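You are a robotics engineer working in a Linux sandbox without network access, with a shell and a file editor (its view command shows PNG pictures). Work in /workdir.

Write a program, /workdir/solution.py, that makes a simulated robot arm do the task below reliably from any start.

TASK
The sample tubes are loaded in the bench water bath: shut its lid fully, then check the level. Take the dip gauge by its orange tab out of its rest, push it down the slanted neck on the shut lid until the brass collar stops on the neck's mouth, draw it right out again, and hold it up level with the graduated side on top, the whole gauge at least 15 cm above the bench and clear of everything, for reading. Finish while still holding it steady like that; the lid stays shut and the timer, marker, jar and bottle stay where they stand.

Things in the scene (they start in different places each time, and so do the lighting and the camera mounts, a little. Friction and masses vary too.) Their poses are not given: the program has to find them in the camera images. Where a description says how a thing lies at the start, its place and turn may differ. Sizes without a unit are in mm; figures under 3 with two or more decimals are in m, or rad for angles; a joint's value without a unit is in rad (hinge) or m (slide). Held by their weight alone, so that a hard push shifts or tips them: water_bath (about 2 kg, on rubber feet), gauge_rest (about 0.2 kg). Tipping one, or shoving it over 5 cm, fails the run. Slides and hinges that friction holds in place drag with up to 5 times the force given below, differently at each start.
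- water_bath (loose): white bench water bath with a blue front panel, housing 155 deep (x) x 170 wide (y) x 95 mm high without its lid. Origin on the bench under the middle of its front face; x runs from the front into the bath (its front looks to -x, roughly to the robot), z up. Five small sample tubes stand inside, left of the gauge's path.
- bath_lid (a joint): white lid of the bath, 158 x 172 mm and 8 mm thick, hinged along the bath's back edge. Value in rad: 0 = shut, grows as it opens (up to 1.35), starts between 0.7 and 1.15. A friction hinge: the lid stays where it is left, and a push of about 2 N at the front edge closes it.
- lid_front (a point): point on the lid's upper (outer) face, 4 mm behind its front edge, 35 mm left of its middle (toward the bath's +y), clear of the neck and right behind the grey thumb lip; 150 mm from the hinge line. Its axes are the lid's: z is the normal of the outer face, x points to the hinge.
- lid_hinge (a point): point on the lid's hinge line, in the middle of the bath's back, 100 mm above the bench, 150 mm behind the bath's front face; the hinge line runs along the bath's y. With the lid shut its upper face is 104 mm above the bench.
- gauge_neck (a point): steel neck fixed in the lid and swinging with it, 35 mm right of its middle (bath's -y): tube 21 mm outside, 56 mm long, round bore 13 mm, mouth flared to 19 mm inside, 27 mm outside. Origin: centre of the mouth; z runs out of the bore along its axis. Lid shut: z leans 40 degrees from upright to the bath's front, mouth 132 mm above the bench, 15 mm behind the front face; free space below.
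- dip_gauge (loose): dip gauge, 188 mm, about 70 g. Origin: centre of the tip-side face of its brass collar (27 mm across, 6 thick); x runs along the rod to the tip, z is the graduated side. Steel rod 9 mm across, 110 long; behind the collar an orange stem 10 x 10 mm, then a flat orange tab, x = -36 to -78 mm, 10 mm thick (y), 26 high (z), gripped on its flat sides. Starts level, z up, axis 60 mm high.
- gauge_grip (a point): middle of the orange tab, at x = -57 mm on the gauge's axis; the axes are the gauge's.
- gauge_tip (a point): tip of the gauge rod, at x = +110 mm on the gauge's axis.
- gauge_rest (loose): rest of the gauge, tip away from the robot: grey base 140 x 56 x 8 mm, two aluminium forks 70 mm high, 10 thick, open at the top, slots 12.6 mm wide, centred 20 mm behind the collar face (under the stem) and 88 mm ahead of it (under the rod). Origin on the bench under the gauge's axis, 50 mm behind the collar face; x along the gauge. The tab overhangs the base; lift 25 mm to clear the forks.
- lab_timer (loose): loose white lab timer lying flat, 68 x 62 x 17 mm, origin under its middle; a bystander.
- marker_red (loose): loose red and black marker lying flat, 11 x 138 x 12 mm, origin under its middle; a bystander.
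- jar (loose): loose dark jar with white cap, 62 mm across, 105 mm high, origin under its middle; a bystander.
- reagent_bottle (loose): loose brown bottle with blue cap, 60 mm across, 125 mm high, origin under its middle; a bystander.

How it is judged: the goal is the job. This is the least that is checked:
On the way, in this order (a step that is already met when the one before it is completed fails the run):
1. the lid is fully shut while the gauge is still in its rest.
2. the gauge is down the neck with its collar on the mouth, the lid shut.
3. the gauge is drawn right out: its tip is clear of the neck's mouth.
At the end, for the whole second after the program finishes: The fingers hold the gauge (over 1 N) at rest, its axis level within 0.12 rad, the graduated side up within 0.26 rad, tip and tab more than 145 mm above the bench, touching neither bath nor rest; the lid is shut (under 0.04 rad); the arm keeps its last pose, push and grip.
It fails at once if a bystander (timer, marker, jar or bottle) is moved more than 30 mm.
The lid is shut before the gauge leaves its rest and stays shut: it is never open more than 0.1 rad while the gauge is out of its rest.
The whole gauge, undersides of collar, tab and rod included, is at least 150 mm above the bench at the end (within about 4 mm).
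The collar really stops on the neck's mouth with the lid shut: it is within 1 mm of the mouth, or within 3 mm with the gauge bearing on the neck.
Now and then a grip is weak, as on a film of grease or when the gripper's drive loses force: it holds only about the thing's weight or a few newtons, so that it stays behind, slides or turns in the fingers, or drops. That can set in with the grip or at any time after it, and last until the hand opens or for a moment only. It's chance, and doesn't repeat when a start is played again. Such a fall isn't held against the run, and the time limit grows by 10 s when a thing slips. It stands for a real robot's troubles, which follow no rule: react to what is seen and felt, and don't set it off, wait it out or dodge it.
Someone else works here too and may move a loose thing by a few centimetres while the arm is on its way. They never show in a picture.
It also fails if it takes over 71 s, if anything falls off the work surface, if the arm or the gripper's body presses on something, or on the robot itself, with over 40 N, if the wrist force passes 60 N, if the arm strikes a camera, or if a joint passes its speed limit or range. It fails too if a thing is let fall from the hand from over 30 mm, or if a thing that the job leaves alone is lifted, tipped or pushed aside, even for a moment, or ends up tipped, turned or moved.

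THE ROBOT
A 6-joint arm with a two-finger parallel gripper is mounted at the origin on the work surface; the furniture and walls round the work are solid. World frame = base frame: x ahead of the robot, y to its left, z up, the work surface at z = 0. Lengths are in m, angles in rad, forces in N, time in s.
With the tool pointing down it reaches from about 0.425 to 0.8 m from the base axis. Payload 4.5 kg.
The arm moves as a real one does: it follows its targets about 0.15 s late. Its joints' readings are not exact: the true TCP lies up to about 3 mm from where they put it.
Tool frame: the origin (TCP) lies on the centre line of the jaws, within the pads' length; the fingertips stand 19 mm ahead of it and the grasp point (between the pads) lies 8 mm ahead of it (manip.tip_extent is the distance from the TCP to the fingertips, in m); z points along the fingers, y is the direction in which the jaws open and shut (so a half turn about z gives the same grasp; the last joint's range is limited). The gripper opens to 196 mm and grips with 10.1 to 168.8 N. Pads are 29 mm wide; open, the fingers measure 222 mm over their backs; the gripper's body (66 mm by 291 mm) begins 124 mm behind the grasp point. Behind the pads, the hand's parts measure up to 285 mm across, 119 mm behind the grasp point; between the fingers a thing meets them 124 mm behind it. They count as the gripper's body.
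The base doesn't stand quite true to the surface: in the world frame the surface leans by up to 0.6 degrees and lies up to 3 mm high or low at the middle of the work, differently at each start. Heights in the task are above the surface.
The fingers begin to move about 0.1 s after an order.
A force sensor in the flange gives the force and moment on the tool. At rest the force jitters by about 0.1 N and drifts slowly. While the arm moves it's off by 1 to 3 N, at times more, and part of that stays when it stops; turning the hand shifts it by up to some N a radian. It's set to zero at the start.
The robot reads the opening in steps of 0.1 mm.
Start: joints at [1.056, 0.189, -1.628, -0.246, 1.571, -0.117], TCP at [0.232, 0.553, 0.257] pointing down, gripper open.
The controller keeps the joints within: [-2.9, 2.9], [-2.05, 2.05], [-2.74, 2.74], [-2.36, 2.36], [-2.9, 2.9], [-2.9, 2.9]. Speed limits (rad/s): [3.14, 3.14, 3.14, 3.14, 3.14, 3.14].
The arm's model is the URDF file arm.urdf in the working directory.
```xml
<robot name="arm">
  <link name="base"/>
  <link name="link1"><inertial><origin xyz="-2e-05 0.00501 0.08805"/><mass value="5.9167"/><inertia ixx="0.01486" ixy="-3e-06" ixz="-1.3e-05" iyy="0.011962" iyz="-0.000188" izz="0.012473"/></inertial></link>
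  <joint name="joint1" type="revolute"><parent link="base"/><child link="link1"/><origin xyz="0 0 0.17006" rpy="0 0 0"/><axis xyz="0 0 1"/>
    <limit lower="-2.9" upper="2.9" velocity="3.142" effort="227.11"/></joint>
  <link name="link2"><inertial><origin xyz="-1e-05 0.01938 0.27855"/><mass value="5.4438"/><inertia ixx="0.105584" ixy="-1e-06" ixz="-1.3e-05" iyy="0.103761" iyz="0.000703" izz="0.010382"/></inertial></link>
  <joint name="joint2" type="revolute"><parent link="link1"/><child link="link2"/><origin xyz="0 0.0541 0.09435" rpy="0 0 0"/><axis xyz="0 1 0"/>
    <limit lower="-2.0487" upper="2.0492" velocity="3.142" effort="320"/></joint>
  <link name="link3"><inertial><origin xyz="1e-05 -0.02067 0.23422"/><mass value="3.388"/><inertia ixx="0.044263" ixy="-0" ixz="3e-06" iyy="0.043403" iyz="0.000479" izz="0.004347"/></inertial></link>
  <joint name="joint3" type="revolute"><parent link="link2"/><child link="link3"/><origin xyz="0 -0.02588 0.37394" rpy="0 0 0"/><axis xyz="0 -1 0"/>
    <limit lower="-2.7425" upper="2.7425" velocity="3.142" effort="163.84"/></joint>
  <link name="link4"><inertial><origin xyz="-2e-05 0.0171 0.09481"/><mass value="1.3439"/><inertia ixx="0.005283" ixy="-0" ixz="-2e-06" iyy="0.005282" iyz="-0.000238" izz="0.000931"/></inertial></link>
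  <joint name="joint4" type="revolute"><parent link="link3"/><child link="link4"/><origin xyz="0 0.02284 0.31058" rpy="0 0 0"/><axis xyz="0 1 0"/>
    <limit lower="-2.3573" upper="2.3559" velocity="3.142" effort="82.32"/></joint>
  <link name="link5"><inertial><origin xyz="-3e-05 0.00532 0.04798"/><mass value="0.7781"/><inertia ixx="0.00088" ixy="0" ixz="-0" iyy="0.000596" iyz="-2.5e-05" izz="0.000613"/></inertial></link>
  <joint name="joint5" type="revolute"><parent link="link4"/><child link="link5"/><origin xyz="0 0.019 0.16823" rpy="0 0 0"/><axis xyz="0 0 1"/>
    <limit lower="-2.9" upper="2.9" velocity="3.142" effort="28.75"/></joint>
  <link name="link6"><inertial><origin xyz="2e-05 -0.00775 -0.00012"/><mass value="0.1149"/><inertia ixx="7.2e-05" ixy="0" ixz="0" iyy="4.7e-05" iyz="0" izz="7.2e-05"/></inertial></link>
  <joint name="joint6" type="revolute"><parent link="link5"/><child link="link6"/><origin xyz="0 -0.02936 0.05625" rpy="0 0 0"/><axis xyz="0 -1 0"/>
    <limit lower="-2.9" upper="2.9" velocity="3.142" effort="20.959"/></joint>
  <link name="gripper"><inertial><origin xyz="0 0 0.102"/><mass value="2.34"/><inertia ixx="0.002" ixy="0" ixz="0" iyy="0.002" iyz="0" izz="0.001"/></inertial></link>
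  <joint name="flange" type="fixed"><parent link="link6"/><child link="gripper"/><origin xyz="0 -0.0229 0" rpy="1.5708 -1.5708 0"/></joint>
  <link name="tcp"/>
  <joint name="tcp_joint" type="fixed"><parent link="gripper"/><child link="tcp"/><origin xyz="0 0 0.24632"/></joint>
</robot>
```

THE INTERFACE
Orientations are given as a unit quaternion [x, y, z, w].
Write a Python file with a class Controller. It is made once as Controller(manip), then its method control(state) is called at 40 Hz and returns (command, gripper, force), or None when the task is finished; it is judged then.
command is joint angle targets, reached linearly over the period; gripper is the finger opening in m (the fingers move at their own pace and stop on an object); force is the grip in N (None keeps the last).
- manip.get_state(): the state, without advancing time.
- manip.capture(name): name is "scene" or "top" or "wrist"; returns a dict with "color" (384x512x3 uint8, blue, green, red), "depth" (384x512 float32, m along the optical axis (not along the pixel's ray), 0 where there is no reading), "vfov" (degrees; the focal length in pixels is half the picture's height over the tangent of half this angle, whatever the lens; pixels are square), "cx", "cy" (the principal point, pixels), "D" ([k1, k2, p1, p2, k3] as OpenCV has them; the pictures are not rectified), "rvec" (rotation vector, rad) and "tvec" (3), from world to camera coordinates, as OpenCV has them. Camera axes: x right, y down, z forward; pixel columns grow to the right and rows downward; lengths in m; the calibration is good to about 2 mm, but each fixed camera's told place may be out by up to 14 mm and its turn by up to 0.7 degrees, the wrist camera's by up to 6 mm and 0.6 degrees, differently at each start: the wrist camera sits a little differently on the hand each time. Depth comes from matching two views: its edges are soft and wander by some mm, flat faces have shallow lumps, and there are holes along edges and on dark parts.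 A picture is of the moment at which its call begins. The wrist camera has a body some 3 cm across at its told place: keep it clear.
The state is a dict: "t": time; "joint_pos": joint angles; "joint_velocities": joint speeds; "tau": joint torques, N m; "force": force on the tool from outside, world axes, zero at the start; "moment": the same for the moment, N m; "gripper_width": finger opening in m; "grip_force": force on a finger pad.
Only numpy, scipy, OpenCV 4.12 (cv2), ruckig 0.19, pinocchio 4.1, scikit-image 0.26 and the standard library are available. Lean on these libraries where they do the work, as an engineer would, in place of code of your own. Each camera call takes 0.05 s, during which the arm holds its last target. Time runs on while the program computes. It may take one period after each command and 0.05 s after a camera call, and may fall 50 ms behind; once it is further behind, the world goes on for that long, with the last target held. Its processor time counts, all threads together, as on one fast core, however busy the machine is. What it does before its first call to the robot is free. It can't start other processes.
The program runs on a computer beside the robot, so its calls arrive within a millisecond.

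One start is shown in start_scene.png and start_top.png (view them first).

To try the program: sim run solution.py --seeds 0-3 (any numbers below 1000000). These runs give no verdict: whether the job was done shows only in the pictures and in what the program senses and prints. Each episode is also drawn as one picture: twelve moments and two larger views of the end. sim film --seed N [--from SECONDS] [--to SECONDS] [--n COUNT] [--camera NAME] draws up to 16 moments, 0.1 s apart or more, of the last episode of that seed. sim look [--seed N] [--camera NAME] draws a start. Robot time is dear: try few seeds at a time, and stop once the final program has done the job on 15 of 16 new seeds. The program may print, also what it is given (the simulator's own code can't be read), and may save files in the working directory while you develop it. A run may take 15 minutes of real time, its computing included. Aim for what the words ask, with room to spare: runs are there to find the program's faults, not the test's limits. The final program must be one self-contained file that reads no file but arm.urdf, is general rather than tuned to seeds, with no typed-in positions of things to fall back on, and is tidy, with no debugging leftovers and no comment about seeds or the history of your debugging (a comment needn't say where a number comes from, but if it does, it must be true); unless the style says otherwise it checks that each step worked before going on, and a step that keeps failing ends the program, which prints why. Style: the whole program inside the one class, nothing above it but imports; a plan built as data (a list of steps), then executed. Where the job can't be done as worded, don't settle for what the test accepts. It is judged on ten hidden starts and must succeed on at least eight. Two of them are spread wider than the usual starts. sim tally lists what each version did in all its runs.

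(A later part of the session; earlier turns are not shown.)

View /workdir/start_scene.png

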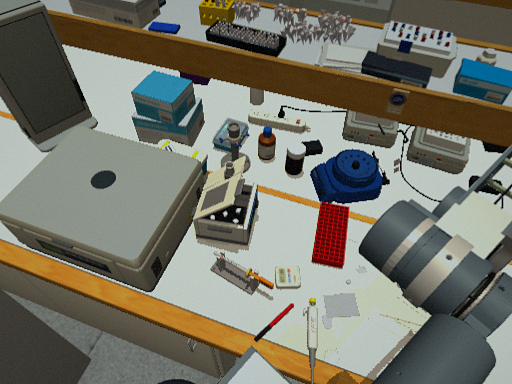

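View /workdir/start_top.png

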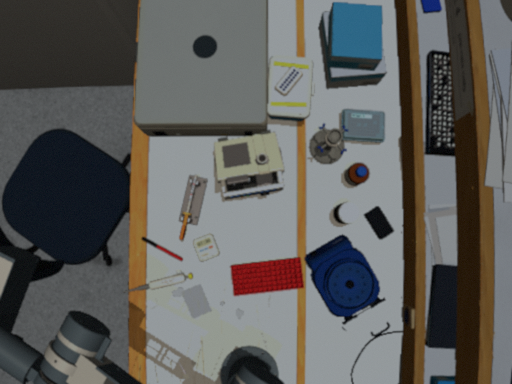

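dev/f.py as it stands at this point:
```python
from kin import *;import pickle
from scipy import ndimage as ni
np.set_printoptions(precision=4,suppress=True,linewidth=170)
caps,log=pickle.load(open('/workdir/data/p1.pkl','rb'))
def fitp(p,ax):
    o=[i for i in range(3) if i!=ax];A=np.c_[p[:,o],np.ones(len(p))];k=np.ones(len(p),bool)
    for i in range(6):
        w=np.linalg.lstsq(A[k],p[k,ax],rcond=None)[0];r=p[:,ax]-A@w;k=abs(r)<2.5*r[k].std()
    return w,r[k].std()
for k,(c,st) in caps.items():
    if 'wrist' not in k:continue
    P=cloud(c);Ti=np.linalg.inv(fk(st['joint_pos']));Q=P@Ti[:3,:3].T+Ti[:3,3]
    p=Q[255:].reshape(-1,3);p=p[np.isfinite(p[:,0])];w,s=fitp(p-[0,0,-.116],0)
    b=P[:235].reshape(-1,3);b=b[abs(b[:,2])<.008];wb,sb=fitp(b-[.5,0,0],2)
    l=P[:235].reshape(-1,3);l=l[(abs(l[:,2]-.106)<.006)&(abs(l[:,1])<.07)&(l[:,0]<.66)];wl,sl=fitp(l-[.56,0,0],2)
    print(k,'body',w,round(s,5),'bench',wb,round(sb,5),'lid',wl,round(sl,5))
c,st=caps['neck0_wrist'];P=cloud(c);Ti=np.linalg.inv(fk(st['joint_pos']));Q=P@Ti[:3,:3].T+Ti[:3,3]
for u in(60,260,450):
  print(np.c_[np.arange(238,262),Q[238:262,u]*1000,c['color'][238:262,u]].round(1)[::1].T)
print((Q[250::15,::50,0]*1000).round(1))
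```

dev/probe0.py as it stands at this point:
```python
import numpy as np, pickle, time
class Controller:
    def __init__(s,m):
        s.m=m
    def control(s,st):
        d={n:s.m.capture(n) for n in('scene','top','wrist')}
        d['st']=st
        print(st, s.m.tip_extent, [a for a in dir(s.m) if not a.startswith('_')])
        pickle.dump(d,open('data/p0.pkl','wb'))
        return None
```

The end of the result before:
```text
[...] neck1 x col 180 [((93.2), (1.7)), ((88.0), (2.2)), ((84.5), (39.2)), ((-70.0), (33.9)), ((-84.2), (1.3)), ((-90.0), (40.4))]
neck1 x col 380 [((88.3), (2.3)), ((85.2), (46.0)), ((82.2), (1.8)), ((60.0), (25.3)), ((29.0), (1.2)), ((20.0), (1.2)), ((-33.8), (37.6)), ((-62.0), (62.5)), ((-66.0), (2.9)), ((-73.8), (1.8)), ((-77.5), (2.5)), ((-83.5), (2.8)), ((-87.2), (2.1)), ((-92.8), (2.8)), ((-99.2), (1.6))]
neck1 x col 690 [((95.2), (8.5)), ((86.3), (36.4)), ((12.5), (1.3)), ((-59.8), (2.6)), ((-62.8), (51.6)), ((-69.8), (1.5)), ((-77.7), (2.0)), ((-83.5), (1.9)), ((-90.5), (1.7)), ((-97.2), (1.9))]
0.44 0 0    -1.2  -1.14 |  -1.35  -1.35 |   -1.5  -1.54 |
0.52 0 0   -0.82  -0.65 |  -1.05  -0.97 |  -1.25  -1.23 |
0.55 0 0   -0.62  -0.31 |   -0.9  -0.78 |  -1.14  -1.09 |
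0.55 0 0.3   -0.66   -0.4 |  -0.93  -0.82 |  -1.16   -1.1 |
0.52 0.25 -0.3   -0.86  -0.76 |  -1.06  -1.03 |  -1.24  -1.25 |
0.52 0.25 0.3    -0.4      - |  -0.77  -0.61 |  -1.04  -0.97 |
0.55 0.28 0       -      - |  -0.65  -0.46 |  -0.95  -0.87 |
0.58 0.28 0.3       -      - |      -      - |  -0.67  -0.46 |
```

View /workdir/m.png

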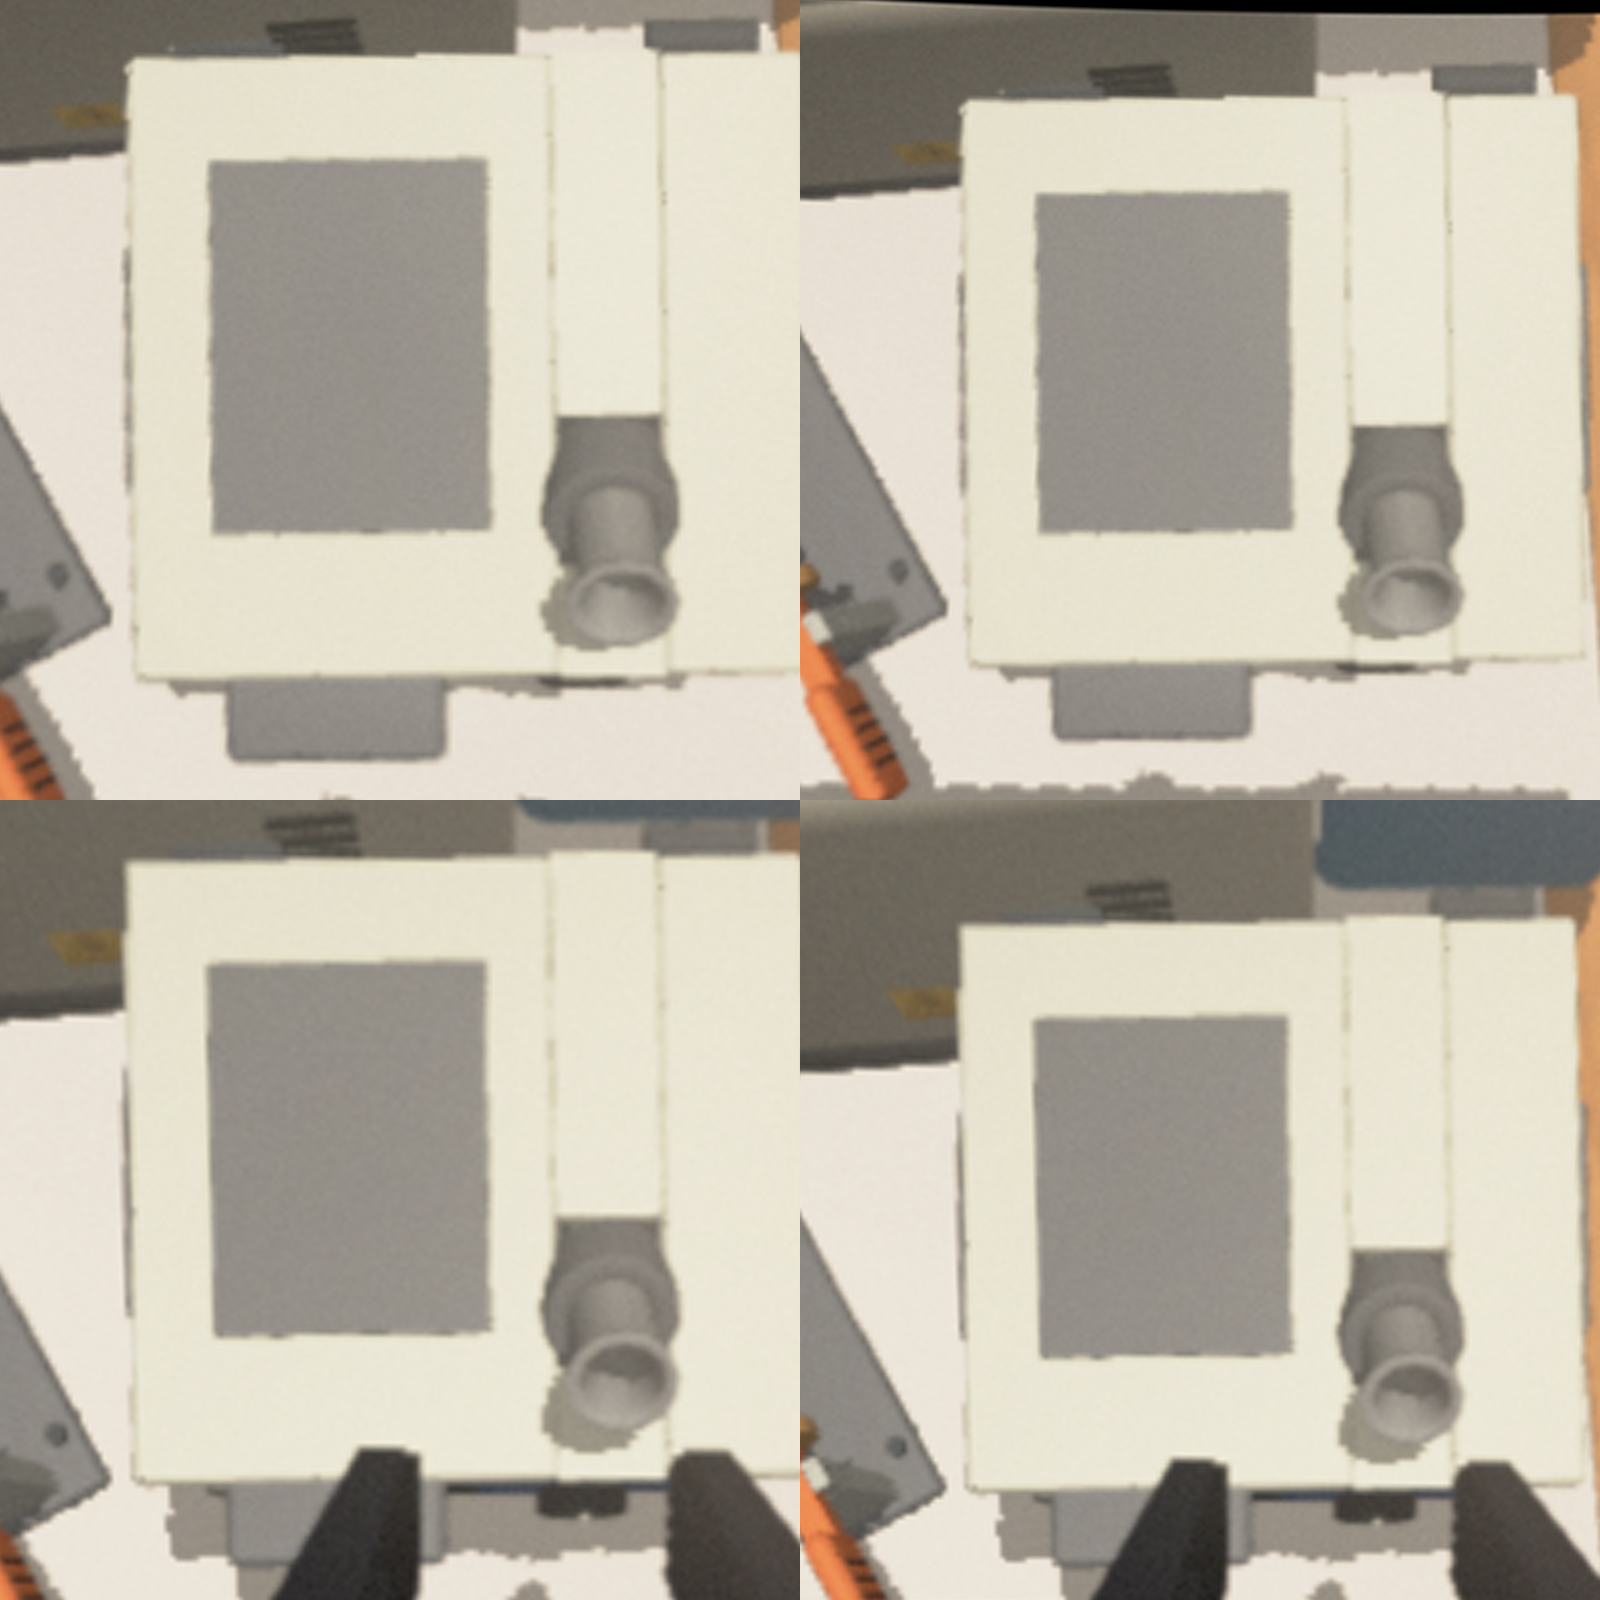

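```bash
cd /workdir; cat > solution.py <<'E'
import time
from types import SimpleNamespace

import cv2
import numpy as np
import pinocchio as pin
from scipy import ndimage
from scipy.optimize import least_squares
from scipy.spatial.transform import Rotation


class Controller:
    """Shuts the water bath's lid, dips the gauge in the lid's neck and holds it up for reading.

    Poses are 4x4 matrices. Frames besides those of the task:
      lid    on the outer face above the middle of the hinge; x to the back, z out of the face
      neck   centre of the mouth; x down the bore, y as the lid's
    Every step is a generator that yields once per control period.
    """

    class Trouble(Exception):
        """A step did not work out."""

    class Slip(Trouble):
        """The gauge no longer sits in the fingers as it did."""

    DT = 0.025
    MAX_TRIES = 4
    JOINT_RANGE = np.array([2.9, 2.05, 2.74, 2.36, 2.9, 2.9]) - 0.04
    JOINT_SPEED = 2.0

    # Hand, in the tool frame.
    GRASP_Z = 0.008
    PAD_HALF = 0.0145
    BODY_FACE_X = 0.033
    BODY_EDGE_Z = -0.1255
    OPEN = 0.034
    GRIP = 30.0
    LIGHT_GRIP = 10.5

    # Bath, in the lid frame.
    HINGE_HEIGHT = 0.100
    LID_SKIN = 0.004
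    LID_BOX = (-0.154, 0.004, -0.086, 0.086)
    LIP_BOX = (-0.174, -0.154, 0.008, 0.062)
    WINDOW_BOX = (-0.118, -0.024, -0.005, 0.065)
    MOUTH = (-0.135, -0.035, 0.028)
    BORE_PITCH = np.radians(50)
    FREE_LANE_Y = 0.038
    SHUT = 0.025

    # Gauge, along its own x.
    TIP_X = 0.110
    GRIP_X = -0.057
    RIDGE_X = np.r_[-0.070:-0.008:0.010, -0.003, 0.008:0.105:0.008]

    def __init__(self, manip):
        self.manip = manip
        self.model = pin.buildModelFromUrdf("arm.urdf")
        self.data = self.model.createData()
        self.tcp_id = self.model.getFrameId("tcp")
        self.rng = np.random.default_rng(0)
        self.rays = {}

        self.state = None
        self.q = None
        self.width = 0.0
        self.grip = self.GRIP

        self.camera_fix = None      # correction of the wrist camera's told pose, tool frame
        self.bench = np.zeros(3)    # bench height = bench . (x, y, 1)
        self.lid = None
        self.gauge = None           # world pose where it was last seen or left
        self.held = None            # its pose in the tool frame while it is in the fingers
        self.lid_shut = False
        self.dipped = False
        self.shown = False

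        # (name, action, is it still needed?); after any trouble the list is gone through again.
        self.plan = [
            ("find the bath", self.find_bath, lambda: self.lid is None),
            ("calibrate the wrist camera", self.calibrate, lambda: self.camera_fix is None),
            ("shut the lid", self.shut_lid, lambda: not self.lid_shut),
            ("take the gauge", self.take_gauge, lambda: self.held is None),
            ("line up with the neck", self.line_up, lambda: not self.dipped and not self.in_neck()),
            ("push the gauge down", self.dip, lambda: not self.dipped),
            ("draw the gauge out", self.draw_out, self.in_neck),
            ("hold the gauge up", self.hold_up, lambda: not self.shown),
        ]
        self.runner = self.execute()

    # ------------------------------------------------------------------ plan execution

    def control(self, state):
        self.state = state
        if self.q is None:
            self.q = np.array(state["joint_pos"])
        try:
            next(self.runner)
        except StopIteration:
            return None
        return self.q, self.width, self.grip

    def execute(self):
        failures = {}
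        slipped = False
        while True:
            try:
                if slipped:
                    name = "put the gauge down for a new grip"
                    yield from self.put_down()
                    slipped = False
                for name, action, needed in self.plan:
                    if needed():
                        self.report(name)
                        yield from action()
                self.report("done")
                return
            except self.Trouble as trouble:
                self.report(f"{name}: {trouble}")
                failures[name] = failures.get(name, 0) + 1
                if failures[name] >= self.MAX_TRIES:
                    self.report(f"giving up: '{name}' failed {self.MAX_TRIES} times")
                    return
                slipped = slipped or isinstance(trouble, self.Slip)

    def report(self, text):
        print(f"[{self.state['t']:5.1f} s] {text}")

    # ------------------------------------------------------------------ steps

    def find_bath(self):
        """Rough pose of the open lid from the top camera: the largest face sloping away from the robot."""
        yield
        view = self.capture("top")
        points, normals = view.points, self.normals(view.points, 2)
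        x, y, z = np.moveaxis(points, -1, 0)
        sloping = ((z > 0.115) & (z < 0.26) & (np.hypot(x, y) < 0.9) & (normals[..., 2] > 0.15)
                   & (normals[..., 2] < 0.9) & (normals[..., 0] > 0.8 * np.abs(normals[..., 1])))
        labels, count = ndimage.label(sloping)
        sizes = np.bincount(labels.ravel(), minlength=2)[1:]
        if sizes.max() < 100:
            raise self.Trouble("no open lid in the top picture")
        face = points[labels == sizes.argmax() + 1]
        centre, normal = self.fit_plane(face)
        lid = self.frame(centre, np.arctan2(normal[1], normal[0]), np.arccos(normal[2]))
        middle = np.percentile(self.apply(np.linalg.inv(lid), face)[:, 1], [2, 98]).mean()
        to_hinge = (centre[2] - self.HINGE_HEIGHT - self.LID_SKIN * normal[2]) / -lid[2, 0]
        self.lid = lid @ self.frame((to_hinge, middle, 0))

    def calibrate(self):
        """Corrects the wrist camera's mount from the hand's flat side, its edge and the shut fingers."""
        self.width = 0.0
        yield from self.swing(self.ik(self.over_lid(-0.16, 0.0, 0.24)))
        yield from self.wait_fingers()
        yield from self.settle()
        view = self.capture("wrist")
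        to_tool = np.linalg.inv(view.tool)
        points = self.apply(to_tool, view.points[::3, ::3]).reshape(-1, 3)
        side = points[(np.abs(points[:, 0] - self.BODY_FACE_X) < 0.01)
                      & (points[:, 2] < self.BODY_EDGE_Z - 0.01)]
        if len(side) < 500:
            raise self.Trouble("the hand is not in the wrist picture")
        centre, normal = self.fit_plane(side)
        normal *= np.sign(normal[0])
        fix = self.frame()
        fix[:3, :3] = Rotation.align_vectors([[1, 0, 0]], [normal])[0].as_matrix()
        fix[:3, 3] = [self.BODY_FACE_X, *centre[1:]] - fix[:3, :3] @ centre

        def contrast(x, ys, zs, along):
            """Colour gradient on a grid in the tool's plane at x."""
            grid = np.stack(np.broadcast_arrays(x, ys[:, None], zs[None, :]), -1)
            colour = self.sample_colour(view, self.apply(view.tool @ np.linalg.inv(fix), grid))
            return np.linalg.norm(ndimage.gaussian_gradient_magnitude(
                ndimage.uniform_filter1d(colour, 5, axis=along), 1.0, axes=(1 - along,)), axis=-1)

        ys, zs = np.arange(-0.075, 0.06, 0.0005), self.BODY_EDGE_Z + np.arange(-0.010, 0.011, 0.0004)
        edges = np.array([zs[0] + 0.0004 * self.first_peak(row, 2.5)
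                          for row in contrast(self.BODY_FACE_X, ys, zs, 0)])
        found = np.isfinite(edges)
        if found.mean() < 0.3:
            raise self.Trouble("the hand's edge is not clear in the wrist picture")
        slope, edge = least_squares(lambda p: p[0] * ys[found] + p[1] - edges[found],
                                    [0, np.median(edges[found])], loss="cauchy", f_scale=3e-4).x
        fix = self.frame((0, 0, self.BODY_EDGE_Z), roll=-slope) @ self.frame((0, 0, -edge)) @ fix

        ys = np.arange(-0.032, 0.032, 0.0004)
        rows = contrast(self.PAD_HALF, ys, np.arange(-0.012, 0.008, 0.001), 1).T
        mid = len(ys) // 2
        middle = np.nanmedian([ys[mid] + 0.0002 * (self.first_peak(row[mid:], 5) - self.first_peak(row[mid::-1], 5))
                               for row in rows])
        if not abs(middle) < 0.01:
            raise self.Trouble("the fingers are not clear in the wrist picture")
        self.camera_fix = self.frame((0, -middle, 0)) @ fix
        self.see_lid(self.capture("wrist"))

    def shut_lid(self):
        """Pushes the lid down with the shut fingertips until it is felt to stop."""
        self.width = 0.0
        for _ in range(3):
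            start = self.lid_angle() + 0.10
            yield from self.move(self.frame((0, 0, 0.045)) @ self.pushing_pose(start, start))
            before = self.lid
            self.see_lid((yield from self.look()))
            if np.linalg.norm(self.lid[:3, 3] - before[:3, 3]) < 0.01:
                break
        start, near = self.lid_angle() + 0.10, 0.028
        yield from self.move(self.pushing_pose(start, start), speed=0.12, limit=10)
        bias = yield from self.rest_force()
        yield from self.follow(lambda u: self.pushing_pose(start + (near - start) * u, start),
                               0.6 + 2.2 * start, limit=26, bias=bias)
        touched = yield from self.press(np.array([0, 0, -1.0]), 0.009, bias, ceiling=22)
        yield from self.move(self.frame((0, 0, 0.02)) @ self.tool(), limit=np.inf)
        yield from self.move(self.over_lid(-0.17, 0.0, 0.15))
        self.see_lid((yield from self.look()))
        if not touched or self.lid_angle() > self.SHUT:
            raise self.Trouble(f"the lid did not reach its stop (open {self.lid_angle():.2f} rad)")
        self.lid_shut = True

    def take_gauge(self):
        """Grips the tab, wherever the gauge lies, and checks that the gauge comes along."""
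        self.width, self.grip = self.OPEN, self.GRIP
        yield from self.search_gauge()
        lean = self.choose_lean()
        for height in (0.07, 0.035, 0.0):
            for _ in range(3):
                goal = self.grasp_pose(lean)
                yield from self.approach(goal, height)
                self.track_gauge((yield from self.look()))
                error = np.linalg.inv(goal) @ self.grasp_pose(lean)
                if np.linalg.norm(error[:3, 3]) < (0.0015 + 0.15 * height):
                    break
        self.width = 0.0
        yield from self.wait_fingers()
        view = yield from self.look()
        self.held = self.see_held(view, np.linalg.inv(view.tool) @ self.gauge)
        if self.held is None or self.state["gripper_width"] < 0.006:
            self.held = None
            self.width = self.OPEN
            yield from self.wait_fingers()
            yield from self.move(self.tool() @ self.frame((0, 0, -0.05)))
            raise self.Trouble("the fingers missed the tab")
        if not self.in_neck():
            yield from self.carry(self.frame((0, 0, 0.009)) @ self.gauge_pose(), speed=0.05)
            rise = max(self.carry_height() - self.gauge_pose()[2, 3], 0.02)
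            yield from self.carry(self.frame((0, 0, rise)) @ self.gauge_pose())

    def line_up(self):
        """Measures the lid with the gauge in hand and brings the tip in front of the mouth."""
        for _ in range(3):
            before = self.lid
            self.see_lid((yield from self.carry(self.above_lid())))
            if np.linalg.norm(self.lid[:3, 3] - before[:3, 3]) < 0.02:
                break
        over_neck = self.lid @ self.frame(np.add(self.MOUTH, (0.03, 0, 0.055)), pitch=np.radians(30))
        self.see_lid((yield from self.carry(over_neck @ self.frame((-self.TIP_X, 0, 0)))))
        yield from self.carry(self.neck() @ self.frame((-self.TIP_X - 0.018, 0, 0)))

    def dip(self):
        """Feeds the rod down the bore until the collar is felt on the mouth."""
        bias = yield from self.rest_force()
        try:
            yield from self.feed(self.TIP_X + 0.004, 0.03, bias)
            yield from self.feed(self.TIP_X - 0.011, 0.008, bias)
            yield from self.feed(self.TIP_X - 0.03, 0.03, bias)
            view = yield from self.look()
            self.check_grip(view)
            self.check_neck(view)
            yield from self.feed(0.004, 0.04, bias)
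            self.check_grip((yield from self.look()))
            touched = yield from self.press(self.neck()[:3, 0], 0.010, bias, ceiling=14, dwell=0.4)
            self.check_grip(self.capture("wrist"))
            if not touched:
                raise self.Trouble("the collar met no mouth")
        except self.Slip:
            raise
        except self.Trouble:
            yield from self.draw_out()
            raise
        self.dipped = True

    def draw_out(self):
        """Draws the rod back along its axis until the tip is well clear of the mouth."""
        yield from self.carry(self.gauge_pose() @ self.frame((-0.008, 0, 0)), speed=0.03, limit=np.inf)
        bias = yield from self.rest_force()
        for gap in (0.045, 0.085, self.TIP_X + 0.02):
            if gap > self.gap():
                yield from self.feed(gap, 0.06, bias)
                self.check_grip((yield from self.look()))

    def hold_up(self):
        """Holds the gauge level above the lid, and checks lid, grip and graduated side."""
        view = yield from self.carry(self.above_lid())
        self.see_lid(view)
        if self.lid_angle() > self.SHUT:
            self.dipped = False
            raise self.Trouble("the lid has come ajar")
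        yield from self.wait(0.3)
        self.check_grip(self.capture("wrist"))
        self.shown = True

    def put_down(self):
        """After a slip: leaves the gauge where it is supported, or else lays it on the lid, and lets go."""
        yield from self.settle()
        raise self.Trouble("todo")

    # ------------------------------------------------------------------ poses of the job

    def hinge(self):
        """Frame on the hinge line, square to the bench."""
        up = np.array([-self.bench[0], -self.bench[1], 1.0])
        return self.frame_from(self.apply(self.lid, [0, 0, -self.LID_SKIN]), np.cross(self.lid[:3, 1], up), up)

    def lid_angle(self):
        turn = self.hinge()[:3, :3].T @ self.lid[:3, 2]
        return np.arctan2(turn[0], turn[2])

    def neck(self):
        return self.lid @ self.frame(self.MOUTH, pitch=self.BORE_PITCH)

    def over_lid(self, x, y, z):
        """Tool pointing down, at a place given from the hinge."""
        return self.hinge() @ self.frame((x, y, z), roll=np.pi)

    def pushing_pose(self, angle, start):
        """Tool pose with the fingertips' near edge on the lid at this angle.

        The edge slides towards the hinge as it goes, so friction turns the push downwards
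        and the bath is neither tipped nor shoved.
        """
        radius = 0.127 + 0.015 * (angle / start) ** 2
        x, _, z = self.apply(self.frame(pitch=angle), [-radius, 0, self.LID_SKIN])
        return self.over_lid(x + self.PAD_HALF, self.FREE_LANE_Y, z + self.manip.tip_extent)

    def above_lid(self):
        """Gauge pose, level, with the rod above the lid's free half."""
        return self.hinge() @ self.frame((-0.125, self.FREE_LANE_Y, 0.105))

    def carry_height(self):
        return self.above_lid()[2, 3]

    def gauge_pose(self):
        return self.gauge if self.held is None else self.tool() @ self.held

    def gap(self):
        """Distance from the collar to the mouth, along the bore."""
        return -self.apply(np.linalg.inv(self.neck()), self.gauge_pose()[:3, 3])[0]

    def in_neck(self):
        pose = np.linalg.inv(self.neck()) @ self.gauge_pose()
        if pose[0, 0] < 0.9:
            return False
        reach = -pose[0, 3] / pose[0, 0]
        return reach < self.TIP_X + 0.002 and np.linalg.norm(self.apply(pose, [reach, 0, 0])) < 0.012

    def grip_frame(self, lean):
        """Tool pose in the gauge frame; the fingers lean towards the tip by this angle."""
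        return self.frame((self.GRIP_X, 0, 0), pitch=-lean, roll=np.pi) @ self.frame((0, 0, -self.GRASP_Z))

    def grasp_pose(self, lean):
        return self.gauge @ self.grip_frame(lean)

    def choose_lean(self):
        """The lean of the fingers that leaves most room in the joints at both the pick and the neck."""
        def room(lean):
            poses = [self.grasp_pose(lean), self.neck() @ self.grip_frame(lean),
                     self.neck() @ self.frame((-0.13, 0, 0)) @ self.grip_frame(lean)]
            try:
                qs = np.array([self.ik(pose) for pose in poses])
            except self.Trouble:
                return -np.inf
            return min(3 * (self.JOINT_RANGE - np.abs(qs)).min(), np.abs(qs[:, 2]).min() - 0.3, 0.6)
        return max(np.radians([10, 5, 15, 0, 20, -5, -10, -20]), key=room)

    # ------------------------------------------------------------------ motion

    def fk(self, q):
        pin.framesForwardKinematics(self.model, self.data, np.asarray(q, float))
        return self.data.oMf[self.tcp_id].homogeneous.copy()

    def tool(self):
        """The commanded tool pose."""
        return self.fk(self.q)

    def ik(self, goal, q=None):
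        q = np.array(self.q if q is None else q)
        for _ in range(60):
            pose = self.fk(q)
            error = np.r_[goal[:3, 3] - pose[:3, 3], pin.log3(goal[:3, :3] @ pose[:3, :3].T)]
            if np.linalg.norm(error) < 1e-5:
                if np.all(np.abs(q) < self.JOINT_RANGE) and q[2] < 0:
                    return q
                break
            jacobian = pin.computeFrameJacobian(self.model, self.data, q, self.tcp_id, pin.LOCAL_WORLD_ALIGNED)
            step = jacobian.T @ np.linalg.solve(jacobian @ jacobian.T + 1e-6 * np.eye(6), error)
            q += step * min(1.0, 0.25 / np.abs(step).max())
        raise self.Trouble(f"out of reach: {np.round(goal[:3, 3], 3)}")

    def progress(self, duration):
        """Minimum-jerk progress from 0 to 1, one value per period."""
        u = np.linspace(0, 1, max(int(np.ceil(duration / self.DT)), 2) + 1)[1:]
        return u ** 3 * (10 - 15 * u + 6 * u ** 2)

    def run_joints(self, path, limit, bias=None, watch=False):
        """Sends a joint path; stops on a force over the limit or, if watching, on a slip."""
        bias = self.state["force"] if bias is None else bias
        for index, q in enumerate(path):
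            if np.linalg.norm(self.state["force"] - bias) > limit:
                yield from self.retrace(path[max(index - 12, 0):index])
                raise self.Trouble("the hand met something in its way")
            if watch and index % 10 == 9 and not self.still_held(self.capture("wrist")):
                yield from self.settle()
                self.check_grip(self.capture("wrist"))
            self.q = q
            yield

    def retrace(self, path):
        for self.q in path[::-2]:
            yield
        yield from self.settle()

    def swing(self, goal):
        """Move in joint space."""
        duration = max(1.875 * np.abs(goal - self.q).max() / 1.2, 0.4)
        yield from self.run_joints(self.q + np.outer(self.progress(duration), goal - self.q), 25)

    def follow(self, pose_at, duration, limit=20, bias=None, watch=False):
        """Moves the tool along pose_at(0..1), solved in full beforehand."""
        while True:
            path = [self.q]
            for u in self.progress(duration):
                path.append(self.ik(pose_at(u), path[-1]))
            excess = np.abs(np.diff(path, axis=0)).max() / self.DT / self.JOINT_SPEED
            if excess <= 1:
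                break
            if duration > 8:
                raise self.Trouble("the path runs through a singularity")
            duration *= 1.1 * excess
        yield from self.run_joints(path[1:], limit, bias, watch)

    def move(self, goal, speed=0.35, about=None, **guards):
        """Straight move to a tool pose; the tool-frame point 'about' is the one that goes straight."""
        about = self.frame() if about is None else about
        start, end, back = self.tool() @ about, goal @ about, np.linalg.inv(about)
        shift, turn = end[:3, 3] - start[:3, 3], pin.log3(start[:3, :3].T @ end[:3, :3])

        def pose_at(u):
            return pin.SE3(start[:3, :3] @ pin.exp3(u * turn), start[:3, 3] + u * shift).homogeneous @ back

        travel = max(np.linalg.norm(shift), np.linalg.norm((goal - self.tool())[:3, 3]), 0.3 * np.linalg.norm(turn))
        yield from self.follow(pose_at, max(1.875 * travel / speed, np.sqrt(4 * travel), 0.2), **guards)

    def carry(self, gauge_goal, speed=0.25, limit=12):
        """Takes the held gauge to a pose, its tip going straight; returns the picture that checked the grip."""
        yield from self.move(gauge_goal @ np.linalg.inv(self.held), speed,
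                             self.held @ self.frame((self.TIP_X, 0, 0)), limit=limit, watch=True)
        view = yield from self.look()
        self.check_grip(view)
        return view

    def approach(self, grasp, height):
        """Goes to this far behind a grasp pose, passing above the bath if there is a way to go."""
        goal = grasp @ self.frame((0, 0, -height))
        if np.linalg.norm((goal - self.tool())[:2, 3]) > 0.07:
            level = self.carry_height() - 0.015
            if self.tool()[2, 3] < level - 0.005:
                yield from self.move(self.frame((0, 0, level - self.tool()[2, 3])) @ self.tool())
            yield from self.move(self.frame((0, 0, max(level - goal[2, 3], 0))) @ goal)
            self.track_gauge((yield from self.look()))
        yield from self.move(goal, speed=0.1 + 3 * height, limit=8 + 150 * height)

    def feed(self, gap, speed, bias):
        """Moves the rod along the bore to this collar gap, giving way to side forces."""
        axis = self.neck()[:3, 0]
        start, travel = self.tool(), self.gap() - gap
        aside, force = np.zeros(3), np.zeros(3)
        done = 0.0
        while done < abs(travel):
            force += 0.4 * (self.state["force"] - bias - force)
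            along = force @ axis
            if -np.sign(travel) * along > 9:
                yield from self.move(self.frame(-np.sign(travel) * 0.002 * axis) @ self.fk(self.state["joint_pos"]),
                                     limit=np.inf)
                raise self.Trouble("the rod is blocked")
            side = force - along * axis
            size = np.linalg.norm(side)
            if size > 2.0:
                aside += side / size * min(0.0008 * (size - 2.0), 0.005) * self.DT
            ramp = np.sqrt(2 * 0.2 * min(done, abs(travel) - done)) + 0.004
            done = min(done + min(speed / max(size / 4, 1), ramp) * self.DT, abs(travel))
            self.q = self.ik(self.frame(np.sign(travel) * done * axis + aside) @ start)
            yield

    def press(self, direction, reach, bias, ceiling, dwell=0.15):
        """Creeps along a direction until the force rises as at a hard stop; True if one was met."""
        start, speed = self.tool(), 0.004
        pushes = []
        for step in range(int(reach / speed / self.DT)):
            pushes.append(-(self.state["force"] - bias) @ direction)
            if pushes[-1] > min(ceiling, max(np.median(pushes[-20:]), 0) + 6) and step > 8:
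                self.q = self.ik(self.frame(max(step - 5, 0) * speed * self.DT * direction) @ start)
                yield from self.wait(0.2 + dwell)
                return True
            self.q = self.ik(self.frame(step * speed * self.DT * direction) @ start)
            yield
        yield from self.settle()
        return False

    def wait(self, duration):
        for _ in range(round(duration / self.DT)):
            yield

    def settle(self):
        yield from self.wait(0.15)
        for _ in range(20):
            if np.abs(self.state["joint_velocities"]).max() < 0.01:
                break
            yield

    def wait_fingers(self):
        yield from self.wait(0.2)
        for _ in range(40):
            before = self.state["gripper_width"]
            yield from self.wait(0.075)
            if abs(self.state["gripper_width"] - before) < 0.00015:
                break

    def rest_force(self):
        yield from self.settle()
        forces = []
        for _ in range(5):
            yield
            forces.append(self.state["force"])
        return np.mean(forces, axis=0)

    # ------------------------------------------------------------------ pictures

    def look(self):
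        yield from self.settle()
        return self.capture("wrist")

    def capture(self, name):
        """A picture with its world points; the wrist camera's pose is corrected once calibrated."""
        tool = self.fk(self.manip.get_state()["joint_pos"])
        shot = self.manip.capture(name)
        rows, columns = shot["depth"].shape
        focal = rows / 2 / np.tan(np.radians(shot["vfov"]) / 2)
        matrix = np.array([[focal, 0, shot["cx"]], [0, focal, shot["cy"]], [0, 0, 1]])
        distortion = np.asarray(shot["D"], float)
        if name not in self.rays:
            pixels = np.mgrid[:rows, :columns][::-1].reshape(2, -1).T.astype(np.float32)
            flat = cv2.undistortPoints(pixels[:, None], matrix, distortion).reshape(rows, columns, 2)
            self.rays[name] = np.dstack([flat, np.ones((rows, columns), np.float32)])
        pose = pin.SE3(pin.exp3(np.ravel(shot["rvec"])), np.ravel(shot["tvec"])).inverse().homogeneous
        if name == "wrist" and self.camera_fix is not None:
            pose = tool @ self.camera_fix @ np.linalg.inv(tool) @ pose
        depth = np.where(shot["depth"] > 0, shot["depth"], np.float32(np.nan))
        points = cv2.transform(self.rays[name] * depth[..., None], pose[:3])
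        return SimpleNamespace(colour=shot["color"], depth=depth, points=points, pose=pose, tool=tool,
                               matrix=matrix, distortion=distortion)

    def project(self, view, points):
        """Pixel coordinates (negative when far out of view) and depths of world points."""
        local = self.apply(np.linalg.inv(view.pose), points)
        pixels = cv2.projectPoints(local.reshape(-1, 3), np.zeros(3), np.zeros(3), view.matrix, view.distortion)[0]
        pixels = pixels.reshape(*local.shape[:-1], 2).astype(np.float32)
        pixels[np.linalg.norm(local[..., :2], axis=-1) > 1.5 * local[..., 2]] = -10
        return pixels, local[..., 2]

    def sample_colour(self, view, grid):
        return cv2.remap(view.colour.astype(np.float32), self.project(view, grid)[0], None, cv2.INTER_LINEAR,
                         borderMode=cv2.BORDER_REPLICATE)

    def sample_points(self, view, grid):
        """What the camera sees in the direction of each grid point (NaN: nothing), and how far behind it."""
        pixels, depth = self.project(view, grid)
        seen = cv2.remap(view.points, pixels, None, cv2.INTER_NEAREST, borderValue=(np.nan,) * 4)
        return seen, (seen - view.pose[:3, 3]) @ view.pose[:3, 2] - depth

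    def see_bench(self, view):
        points = view.points[::4, ::4].reshape(-1, 3)
        points = points[(np.abs(points[:, 2]) < 0.012) & (np.hypot(*(points[:, :2] - self.lid[:2, 3]).T) < 0.4)]
        if len(points) > 500:
            centre, normal = self.fit_plane(points)
            self.bench = np.r_[-normal[:2], normal @ centre] / normal[2]

    def height(self, points):
        """Height above the bench."""
        return points[..., 2] - points[..., :2] @ self.bench[:2] - self.bench[2]

    def see_lid(self, view):
        """Updates the lid's pose: its plane and outline from depth, then its window's edges from colour."""
        if self.held is None:
            self.see_bench(view)
        lid = self.lid_plane(view)
        lid = lid @ self.match_outline(view, lid)
        for reach in (0.007, 0.003):
            lid = lid @ self.match_window(view, lid, reach)
        self.lid = lid

    def lid_plane(self, view):
        """The best supported plane that could be the lid's outer face, as a frame near the last lid pose."""
        to_hinge = np.linalg.inv(self.hinge())
        points = self.apply(to_hinge, view.points[::3, ::3])
        normals = self.normals(points, 2).reshape(-1, 3)
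        points = points.reshape(-1, 3)
        off_hinge = np.abs(np.sum(points * normals, axis=1) - self.LID_SKIN)
        near = ((np.abs(points[:, 1]) < 0.12) & (np.hypot(points[:, 0], points[:, 2]) < 0.2) & (points[:, 2] > -0.01)
                & (points[:, 0] < 0.04) & (normals[:, 0] > -0.15) & (normals[:, 2] > 0.1)
                & (np.abs(normals[:, 1]) < 0.5) & (off_hinge < 0.02 + 0.07 * normals[:, 0]))
        points, normals = points[near], normals[near]
        if len(points) < 80:
            raise self.Trouble("the lid is not in the picture")
        picks = self.rng.integers(len(points), size=60)
        fits = np.abs(normals[picks] @ points.T - np.sum(normals[picks] * points[picks], axis=1)[:, None]) < 0.003
        centre, normal = self.fit_plane(points[fits[fits.sum(axis=1).argmax()]])
        centre, normal = self.fit_plane(points[np.abs((points - centre) @ normal) < 0.003])
        across = np.cross([0, 0, 1], normal) if normal[0] > 0.3 else [0, 1, 0]
        return self.hinge() @ self.frame_from(normal * (centre @ normal), np.cross(across, normal), normal)

    def match_outline(self, view, lid):
        """Shift and turn in the lid's plane that lay its outline on the depth picture."""
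        cell, slack = 0.0025, 30

        def grid(margin):
            cells = np.mgrid[-78 - margin:11 + margin, -44 - margin:45 + margin]
            return np.dstack([*cells * cell, np.zeros(cells.shape[1:])])

        def inside(points, box, margin=0.0):
            x, y = points[..., 0], points[..., 1]
            return (x > box[0] - margin) & (x < box[1] + margin) & (y > box[2] - margin) & (y < box[3] + margin)

        behind = self.sample_points(view, self.apply(lid, grid(slack)))[1]
        evidence = (np.abs(behind) < 0.005).astype(np.float32) - (behind > 0.01)
        best = (-np.inf, None)
        for turn in np.arange(-0.3, 0.31, 0.04):
            spin = self.frame((-0.075, 0, 0), turn) @ self.frame((0.075, 0, 0))
            cells = self.apply(np.linalg.inv(spin), grid(0))
            solid = inside(cells, self.LID_BOX) | inside(cells, self.LIP_BOX)
            template = solid.astype(np.float32) - (inside(cells, self.LID_BOX, 0.015) & ~solid)
            _, score, _, (column, row) = cv2.minMaxLoc(cv2.matchTemplate(evidence, template, cv2.TM_CCORR))
            if score > best[0]:
                best = (score, self.frame(((row - slack) * cell, (column - slack) * cell, 0)) @ spin)
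        return best[1]

    def match_window(self, view, lid, reach):
        """Shift and turn in the lid's plane that lay the grey window's edges on the picture."""
        x0, x1, y0, y1 = self.WINDOW_BOX
        xs, ys = np.linspace(x0, x1, 26)[2:-2], np.linspace(y0, y1, 22)[2:-2]
        edges = np.array([(x, y, 0, 0, side, 0) for y, side in ((y0, -1), (y1, 1)) for x in xs]
                         + [(x, y, 0, side, 0, 0) for x, side in ((x0, -1), (x1, 1)) for y in ys])
        spots, outward = edges[:, :3], edges[:, 3:]
        steps = np.arange(-reach, reach + 1e-6, 0.0002)
        grid = self.apply(lid, spots[:, None] + steps[:, None] * outward[:, None])
        rise = ndimage.gaussian_filter1d(self.sample_colour(view, grid).sum(axis=-1), 3, axis=1, order=1)
        behind = self.sample_points(view, grid[:, [0, len(steps) // 2, -1]])[1]
        good = (rise.max(axis=1) > 2) & (np.abs(behind) < 0.004).all(axis=1)
        offsets = steps[rise.argmax(axis=1)][good]
        design = np.c_[outward[:, :2], np.cross(spots, outward)[:, 2]][good]
        fit = least_squares(lambda p: design @ p - offsets, np.zeros(3), loss="soft_l1", f_scale=3e-4,
                            x_scale=[1, 1, 10]) if good.any() else None
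        if fit is None or np.abs(design[np.abs(fit.fun) < 0.001, :2]).sum(axis=0).min() < 6:
            raise self.Trouble("the lid's window is not clear in the picture")
        return self.frame((*fit.x[:2], 0), fit.x[2])

    def check_neck(self, view):
        """The neck must be seen round the rod."""
        tube = self.apply(self.gauge_pose(), [[(self.gap() + x, y, 0.009) for x in np.arange(0.002, 0.016, 0.002)
                                               for y in (-0.004, 0, 0.004)]])
        behind = self.sample_points(view, tube)[1]
        behind = behind[np.isfinite(behind)]
        if len(behind) > 5 and abs(np.median(behind)) > 0.008:
            raise self.Trouble("the rod is not in the neck")

    # ------------------------------------------------------------------ seeing the gauge

    def gauge_distance(self, points):
        """Signed distance of points, given in the gauge frame, from its surface."""
        x, y, z = np.moveaxis(points, -1, 0)
        radial = np.hypot(y, z)

        def solid(rounding, *beyond):
            beyond = np.stack(beyond) + rounding
            return np.linalg.norm(np.maximum(beyond, 0), axis=0) + np.minimum(beyond.max(axis=0), 0) - rounding

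        return np.min([solid(0.004, np.abs(x - 0.050) - 0.060, radial - 0.0045),
                       solid(0.0, np.abs(x + 0.003) - 0.003, radial - 0.0135),
                       solid(0.001, np.abs(x + 0.025) - 0.020, np.abs(y) - 0.005, np.abs(z) - 0.005),
                       solid(0.003, np.abs(x - self.GRIP_X) - 0.021, np.abs(y) - 0.005, np.abs(z) - 0.013)], axis=0)

    def gauge_support(self, view, poses, tolerance):
        """For each pose, the share of its unhidden axis along which the depth picture shows the gauge."""
        poses = np.array(poses)
        ridge = poses[:, None, :3, 3] + self.RIDGE_X[:, None] * poses[:, None, :3, 0]
        seen, behind = self.sample_points(view, ridge)
        local = np.einsum("nki,nij->nkj", seen - poses[:, None, :3, 3], poses[:, :3, :3])
        distance = np.abs(self.gauge_distance(local))
        hits = distance < tolerance
        hidden = np.isnan(behind) | (self.apply(np.linalg.inv(view.tool), seen)[..., 2] < 0.02) & (behind < 0) & ~hits
        quality = np.where(hits, 1 - 0.3 * distance / tolerance, 0)
        return quality.sum(axis=1) / np.maximum((~hidden).sum(axis=1), 9)

    def orange(self, view):
        hue, saturation, value = cv2.split(cv2.cvtColor(view.colour, cv2.COLOR_BGR2HSV))
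        return (hue >= 4) & (hue <= 17) & (saturation > 95) & (value > 60)

    def fit_gauge(self, view, pose, free=(0, 1, 2, 3, 4, 5)):
        """Refines a gauge pose on the depth picture; 'free' picks among its shifts and turns."""
        span = self.project(view, self.apply(pose, [(x, 0, 0) for x in (-0.08, self.TIP_X)]))[0]
        band = cv2.line(np.zeros(view.depth.shape, np.uint8), *span.astype(int).tolist(), 1, 44) > 0
        depth = np.nan_to_num(view.depth, nan=9.0)
        step = cv2.morphologyEx(depth, cv2.MORPH_GRADIENT, cv2.getStructuringElement(cv2.MORPH_CROSS, (3, 3)))
        band &= (step < 0.04 * depth) & (depth < 9)
        points, orange = view.points[band].astype(float), self.orange(view)[band]
        dark = view.colour[band].max(axis=1) < 50
        free = list(free)
        for reach in (0.009, 0.004):
            local = self.apply(np.linalg.inv(pose), points)
            use = ((self.gauge_distance(local) < reach) & (self.height(points) > 0.004) & ~dark
                   & (orange | (local[:, 0] > 0.003)))
            if use.sum() < 30:
                break
            local = local[use][::max(use.sum() // 500, 1)]

            def change(p):
                twist = np.zeros(6)
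                twist[free] = p
                return pin.exp6(twist).homogeneous

            def residuals(p):
                anchor = np.array([0.3, 0.3, 0.3, 0.004, 0.02, 0.02])[free] * p
                return np.r_[self.gauge_distance(self.apply(change(-p), local)), anchor]

            fit = least_squares(residuals, np.zeros(len(free)), loss="cauchy", f_scale=0.0012, max_nfev=10,
                                x_scale=np.array([1, 1, 1, 80, 12, 12])[free], ftol=1e-3, gtol=None)
            pose = pose @ change(fit.x)
        return pose

    def detect_gauge(self, view):
        """Pose of the gauge from its orange handle and the rod in line with it, or None."""
        height = self.height(view.points)
        mask = self.orange(view) & ~(height < 0.007) & ~(height > 0.3)
        count, labels, stats, _ = cv2.connectedComponentsWithStats(mask.astype(np.uint8))
        best, best_support = None, 0.5
        for label in np.flatnonzero((stats[:, 4] > 40) & (stats[:, 4] < 3000)):
            points = view.points[labels == label]
            points = points[np.isfinite(points[:, 0])].astype(float)
            if label == 0 or len(points) < 30:
                continue
            points = points[np.abs(points[:, 2] - np.median(points[:, 2])) < 0.04]
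            centre = points.mean(axis=0)
            axis = np.linalg.svd(points - centre, full_matrices=False)[2][0]
            low, high = np.percentile((points - centre) @ axis, [1, 99])
            if not 0.03 < high - low < 0.1 or np.hypot(*centre[:2]) > 0.9:
                continue
            centre += (low + high) / 2 * axis
            guesses = []
            for way in (axis, -axis):
                yaw, pitch = np.arctan2(way[1], way[0]), -np.arcsin(way[2])
                guesses += [self.frame(centre - (0, 0, sunk), yaw + swing, pitch + dip) @ self.frame((0.039, 0, 0))
                            for sunk in (0.0, 0.007) for swing in np.arange(-0.15, 0.16, 0.03)
                            for dip in np.arange(-0.3, 0.31, 0.06)]
            support = self.gauge_support(view, guesses, 0.006)
            if support.max() > 0.4:
                pose = self.fit_gauge(view, guesses[support.argmax()], (0, 1, 2, 4, 5))
                support = self.gauge_support(view, [pose], 0.005)[0]
                if support > best_support:
                    best, best_support = pose, support
        return best

    def search_gauge(self):
        """Looks from where the hand is, then from above the bath and round it."""
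        for spot in (None, (-0.2, 0.0), (-0.2, 0.17), (-0.2, -0.17), (-0.3, 0.0)):
            if spot is not None:
                yield from self.move(self.over_lid(*spot, 0.22))
            found = self.detect_gauge((yield from self.look()))
            if found is not None:
                self.gauge = found
                return
        raise self.Trouble("the gauge is nowhere to be seen")

    def track_gauge(self, view):
        pose = self.fit_gauge(view, self.gauge, (0, 1, 2, 4, 5))
        if self.gauge_support(view, [pose], 0.003)[0] < 0.65:
            pose = self.detect_gauge(view)
        if pose is None:
            raise self.Trouble("lost sight of the gauge")
        self.gauge = pose

    def see_held(self, view, guess):
        """The gauge's pose in the tool frame, where the pads keep it in the jaws' middle plane; None if gone."""
        pitch = np.arctan2(guess[2, 0], guess[0, 0])
        guess = self.frame((guess[0, 3], 0, guess[2, 3]), pitch=-pitch, roll=np.pi)
        pose = self.fit_gauge(view, view.tool @ guess, (0, 2, 4))
        if self.gauge_support(view, [pose], 0.003)[0] < 0.6:
            return None
        return np.linalg.inv(view.tool) @ pose

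    def still_held(self, view):
        return self.state["gripper_width"] > 0.006 and self.gauge_support(view, [view.tool @ self.held], 0.005)[0] > 0.6

    def check_grip(self, view):
        now = self.see_held(view, self.held) if self.state["gripper_width"] > 0.006 else None
        ends = [(self.GRIP_X, 0, 0), (self.TIP_X, 0, 0)]
        if now is None or np.linalg.norm(self.apply(now, ends) - self.apply(self.held, ends), axis=1).max() > 0.004:
            raise self.Slip("the gauge has slipped in the fingers")

    # ------------------------------------------------------------------ geometry

    @staticmethod
    def frame(position=(0, 0, 0), yaw=0.0, pitch=0.0, roll=0.0):
        pose = np.eye(4)
        pose[:3, :3] = pin.rpy.rpyToMatrix(float(roll), float(pitch), float(yaw))
        pose[:3, 3] = position
        return pose

    @staticmethod
    def frame_from(position, x, z):
        """Frame with this x axis, its z axis as near to z as can be."""
        x = x / np.linalg.norm(x)
        y = np.cross(z, x)
        y /= np.linalg.norm(y)
        pose = np.eye(4)
        pose[:3] = np.c_[x, y, np.cross(x, y), position]
        return pose

    @staticmethod
    def apply(pose, points):
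        return np.asarray(points) @ pose[:3, :3].T + pose[:3, 3]

    @staticmethod
    def normals(points, gap):
        """Unit normals of a picture of points, facing the camera."""
        down, right = (np.roll(points, -gap, axis) - np.roll(points, gap, axis) for axis in (0, 1))
        normals = np.cross(down, right)
        return normals / (np.linalg.norm(normals, axis=-1, keepdims=True) + 1e-12)

    @staticmethod
    def fit_plane(points):
        """Centre and upward normal of a plane through the points, outliers trimmed."""
        kept = points = points.astype(float)
        for _ in range(5):
            centre = kept.mean(axis=0)
            normal = np.linalg.eigh(np.cov(kept.T))[1][:, 0]
            kept = points[np.abs((points - centre) @ normal) <= 2.2 * np.std((kept - centre) @ normal)]
        return centre, normal if normal[2] > 0 else -normal

    @staticmethod
    def first_peak(profile, floor):
        """Fractional index of the first peak above the floor; NaN if there is none."""
        before, at, after = profile[:-2], profile[1:-1], profile[2:]
        peaks = np.flatnonzero((at > floor) & (at >= before) & (at > after))
        if not len(peaks):
            return np.nan
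        i = peaks[0]
        return i + 1 + 0.5 * (before[i] - after[i]) / (before[i] - 2 * at[i] + after[i])
E
cat > dev/off.py <<'E'
import sys,pickle,time,os;sys.path.insert(0,'/workdir');os.chdir('/workdir')
import numpy as np,cv2
from solution import Controller
from scipy.spatial.transform import Rotation as Ro
np.set_printoptions(precision=4,suppress=True,linewidth=170)
class Man:
    tip_extent=.019
    def set(s,c,st):s.c=c;s.st=st
    def capture(s,n):return s.c
    def get_state(s):return s.st
def show(T):return np.r_[T[:3,3],Ro.from_matrix(T[:3,:3]).as_euler('ZYX')]
def nop(*a,**k):
    return;yield
E
cat > dev/i.py <<'E'
from off import *
caps,log=pickle.load(open('data/p1.pkl','rb'));m=Man();c=Controller(m)
def use(k):m.set(*caps[k]);c.state=m.st;c.q=m.st['joint_pos']
d=pickle.load(open('data/p0.pkl','rb'));m.set(d['top'],d['st']);c.state=m.st;c.q=m.st['joint_pos']
t=time.time();list(c.find_bath());print(show(c.lid),time.time()-t)
use('lid_wrist');c.swing=nop;t=time.time();list(c.calibrate());print('fix',show(c.camera_fix),time.time()-t,show(c.lid))
for k in('over','lid','neck0','neck1','shut','g0','g1'):
    use(k+'_wrist');t=time.time();v=c.capture('wrist');t1=time.time()
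    c.see_lid(v);print(k,show(c.lid),round(c.lid_angle(),4),c.bench,c.neck()[:3,3],round(t1-t,3),round(time.time()-t1,3))
for k in('over','lid','neck0','neck1','shut','g0','g1'):
    use(k+'_wrist');v=c.capture('wrist');t1=time.time();g=c.detect_gauge(v);t2=time.time()
    if g is None:print(k,None);continue
    c.gauge=g;c.track_gauge(v);print(k,show(g),show(c.gauge),c.height(c.gauge[:3,3]),c.gauge_support(v,[c.gauge],.003),round(t2-t1,3),round(time.time()-t2,3))
print(c.choose_lean())
E
OMP_NUM_THREADS=1 python3 dev/i.py
```

```text
[ 0.6719 -0.0168  0.1024 -0.1005  0.9311 -0.    ] 0.053800106048583984
fix [ 0.0022  0.0043 -0.0004  0.0037  0.0018 -0.018 ] 0.21559739112854004 [ 0.6879 -0.036   0.1051 -0.0922  0.9305 -0.0144]
over [ 0.6879 -0.0369  0.1057 -0.0889  0.9262 -0.0135] 0.9208 [-0.0066 -0.0133  0.008 ] [ 0.6267 -0.0662  0.2307] 0.002 0.131
lid [ 0.6879 -0.0361  0.1051 -0.0929  0.9305 -0.015 ] 0.9249 [-0.0068 -0.0132  0.0078] [ 0.6271 -0.0651  0.2304] 0.002 0.18
neck0 [ 0.6849 -0.0356  0.1072 -0.0802  0.0041 -0.0101] -0.0013 [-0.0064 -0.0136  0.0068] [ 0.5477 -0.0594  0.1361] 0.004 0.194
neck1 [ 0.6844 -0.0354  0.1072 -0.0787  0.0059 -0.007 ] 0.0006 [-0.0062 -0.0109  0.0067] [ 0.5473 -0.0595  0.1362] 0.004 0.214
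shut [ 0.6849 -0.0336  0.1072 -0.0785  0.0062 -0.01  ] 0.0001 [-0.0072 -0.0131  0.0075] [ 0.5478 -0.0577  0.1364] 0.005 0.226
g0 [ 0.6842 -0.0339  0.1103 -0.0772 -0.001  -0.0078] -0.0009 [-0.0008 -0.0119  0.0062] [ 0.5469 -0.0582  0.1384] 0.005 0.214
g1 [ 0.6838 -0.0329  0.1101 -0.0761 -0.003  -0.0123] -0.0029 [-0.0008 -0.0124  0.0058] [ 0.5464 -0.0572  0.1381] 0.004 0.225
over [0.5665 0.1313 0.062  0.4089 0.0147 0.    ] [0.5665 0.1313 0.062  0.4087 0.0146 0.    ] 0.058252972828536476 [0.7602] 0.206 0.028
lid [ 0.5653  0.1319  0.0614  0.4013  0.0088 -0.    ] [ 0.5653  0.1319  0.0614  0.4012  0.0088 -0.    ] 0.05767936290877887 [0.9267] 0.201 0.029
/workdir/solution.py:751: RuntimeWarning: Mean of empty slice.
  centre = points.mean(axis=0)
numpy/_core/_methods.py:136: RuntimeWarning: invalid value encountered in divide
  ret = um.true_divide(
Traceback (most recent call last):
  File "/workdir/dev/i.py", line 11, in <module>
    use(k+'_wrist');v=c.capture('wrist');t1=time.time();g=c.detect_gauge(v);t2=time.time()
                                                          ~~~~~~~~~~~~~~^^^
  File "/workdir/solution.py", line 752, in detect_gauge
    axis = np.linalg.svd(points - centre, full_matrices=False)[2][0]
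           ~~~~~~~~~~~~~~~~~~~~~~~~~~~~~~~~~~~~~~~~~~~~~~~~~~~~~~^^^
IndexError: index 0 is out of bounds for axis 0 with size 0
```

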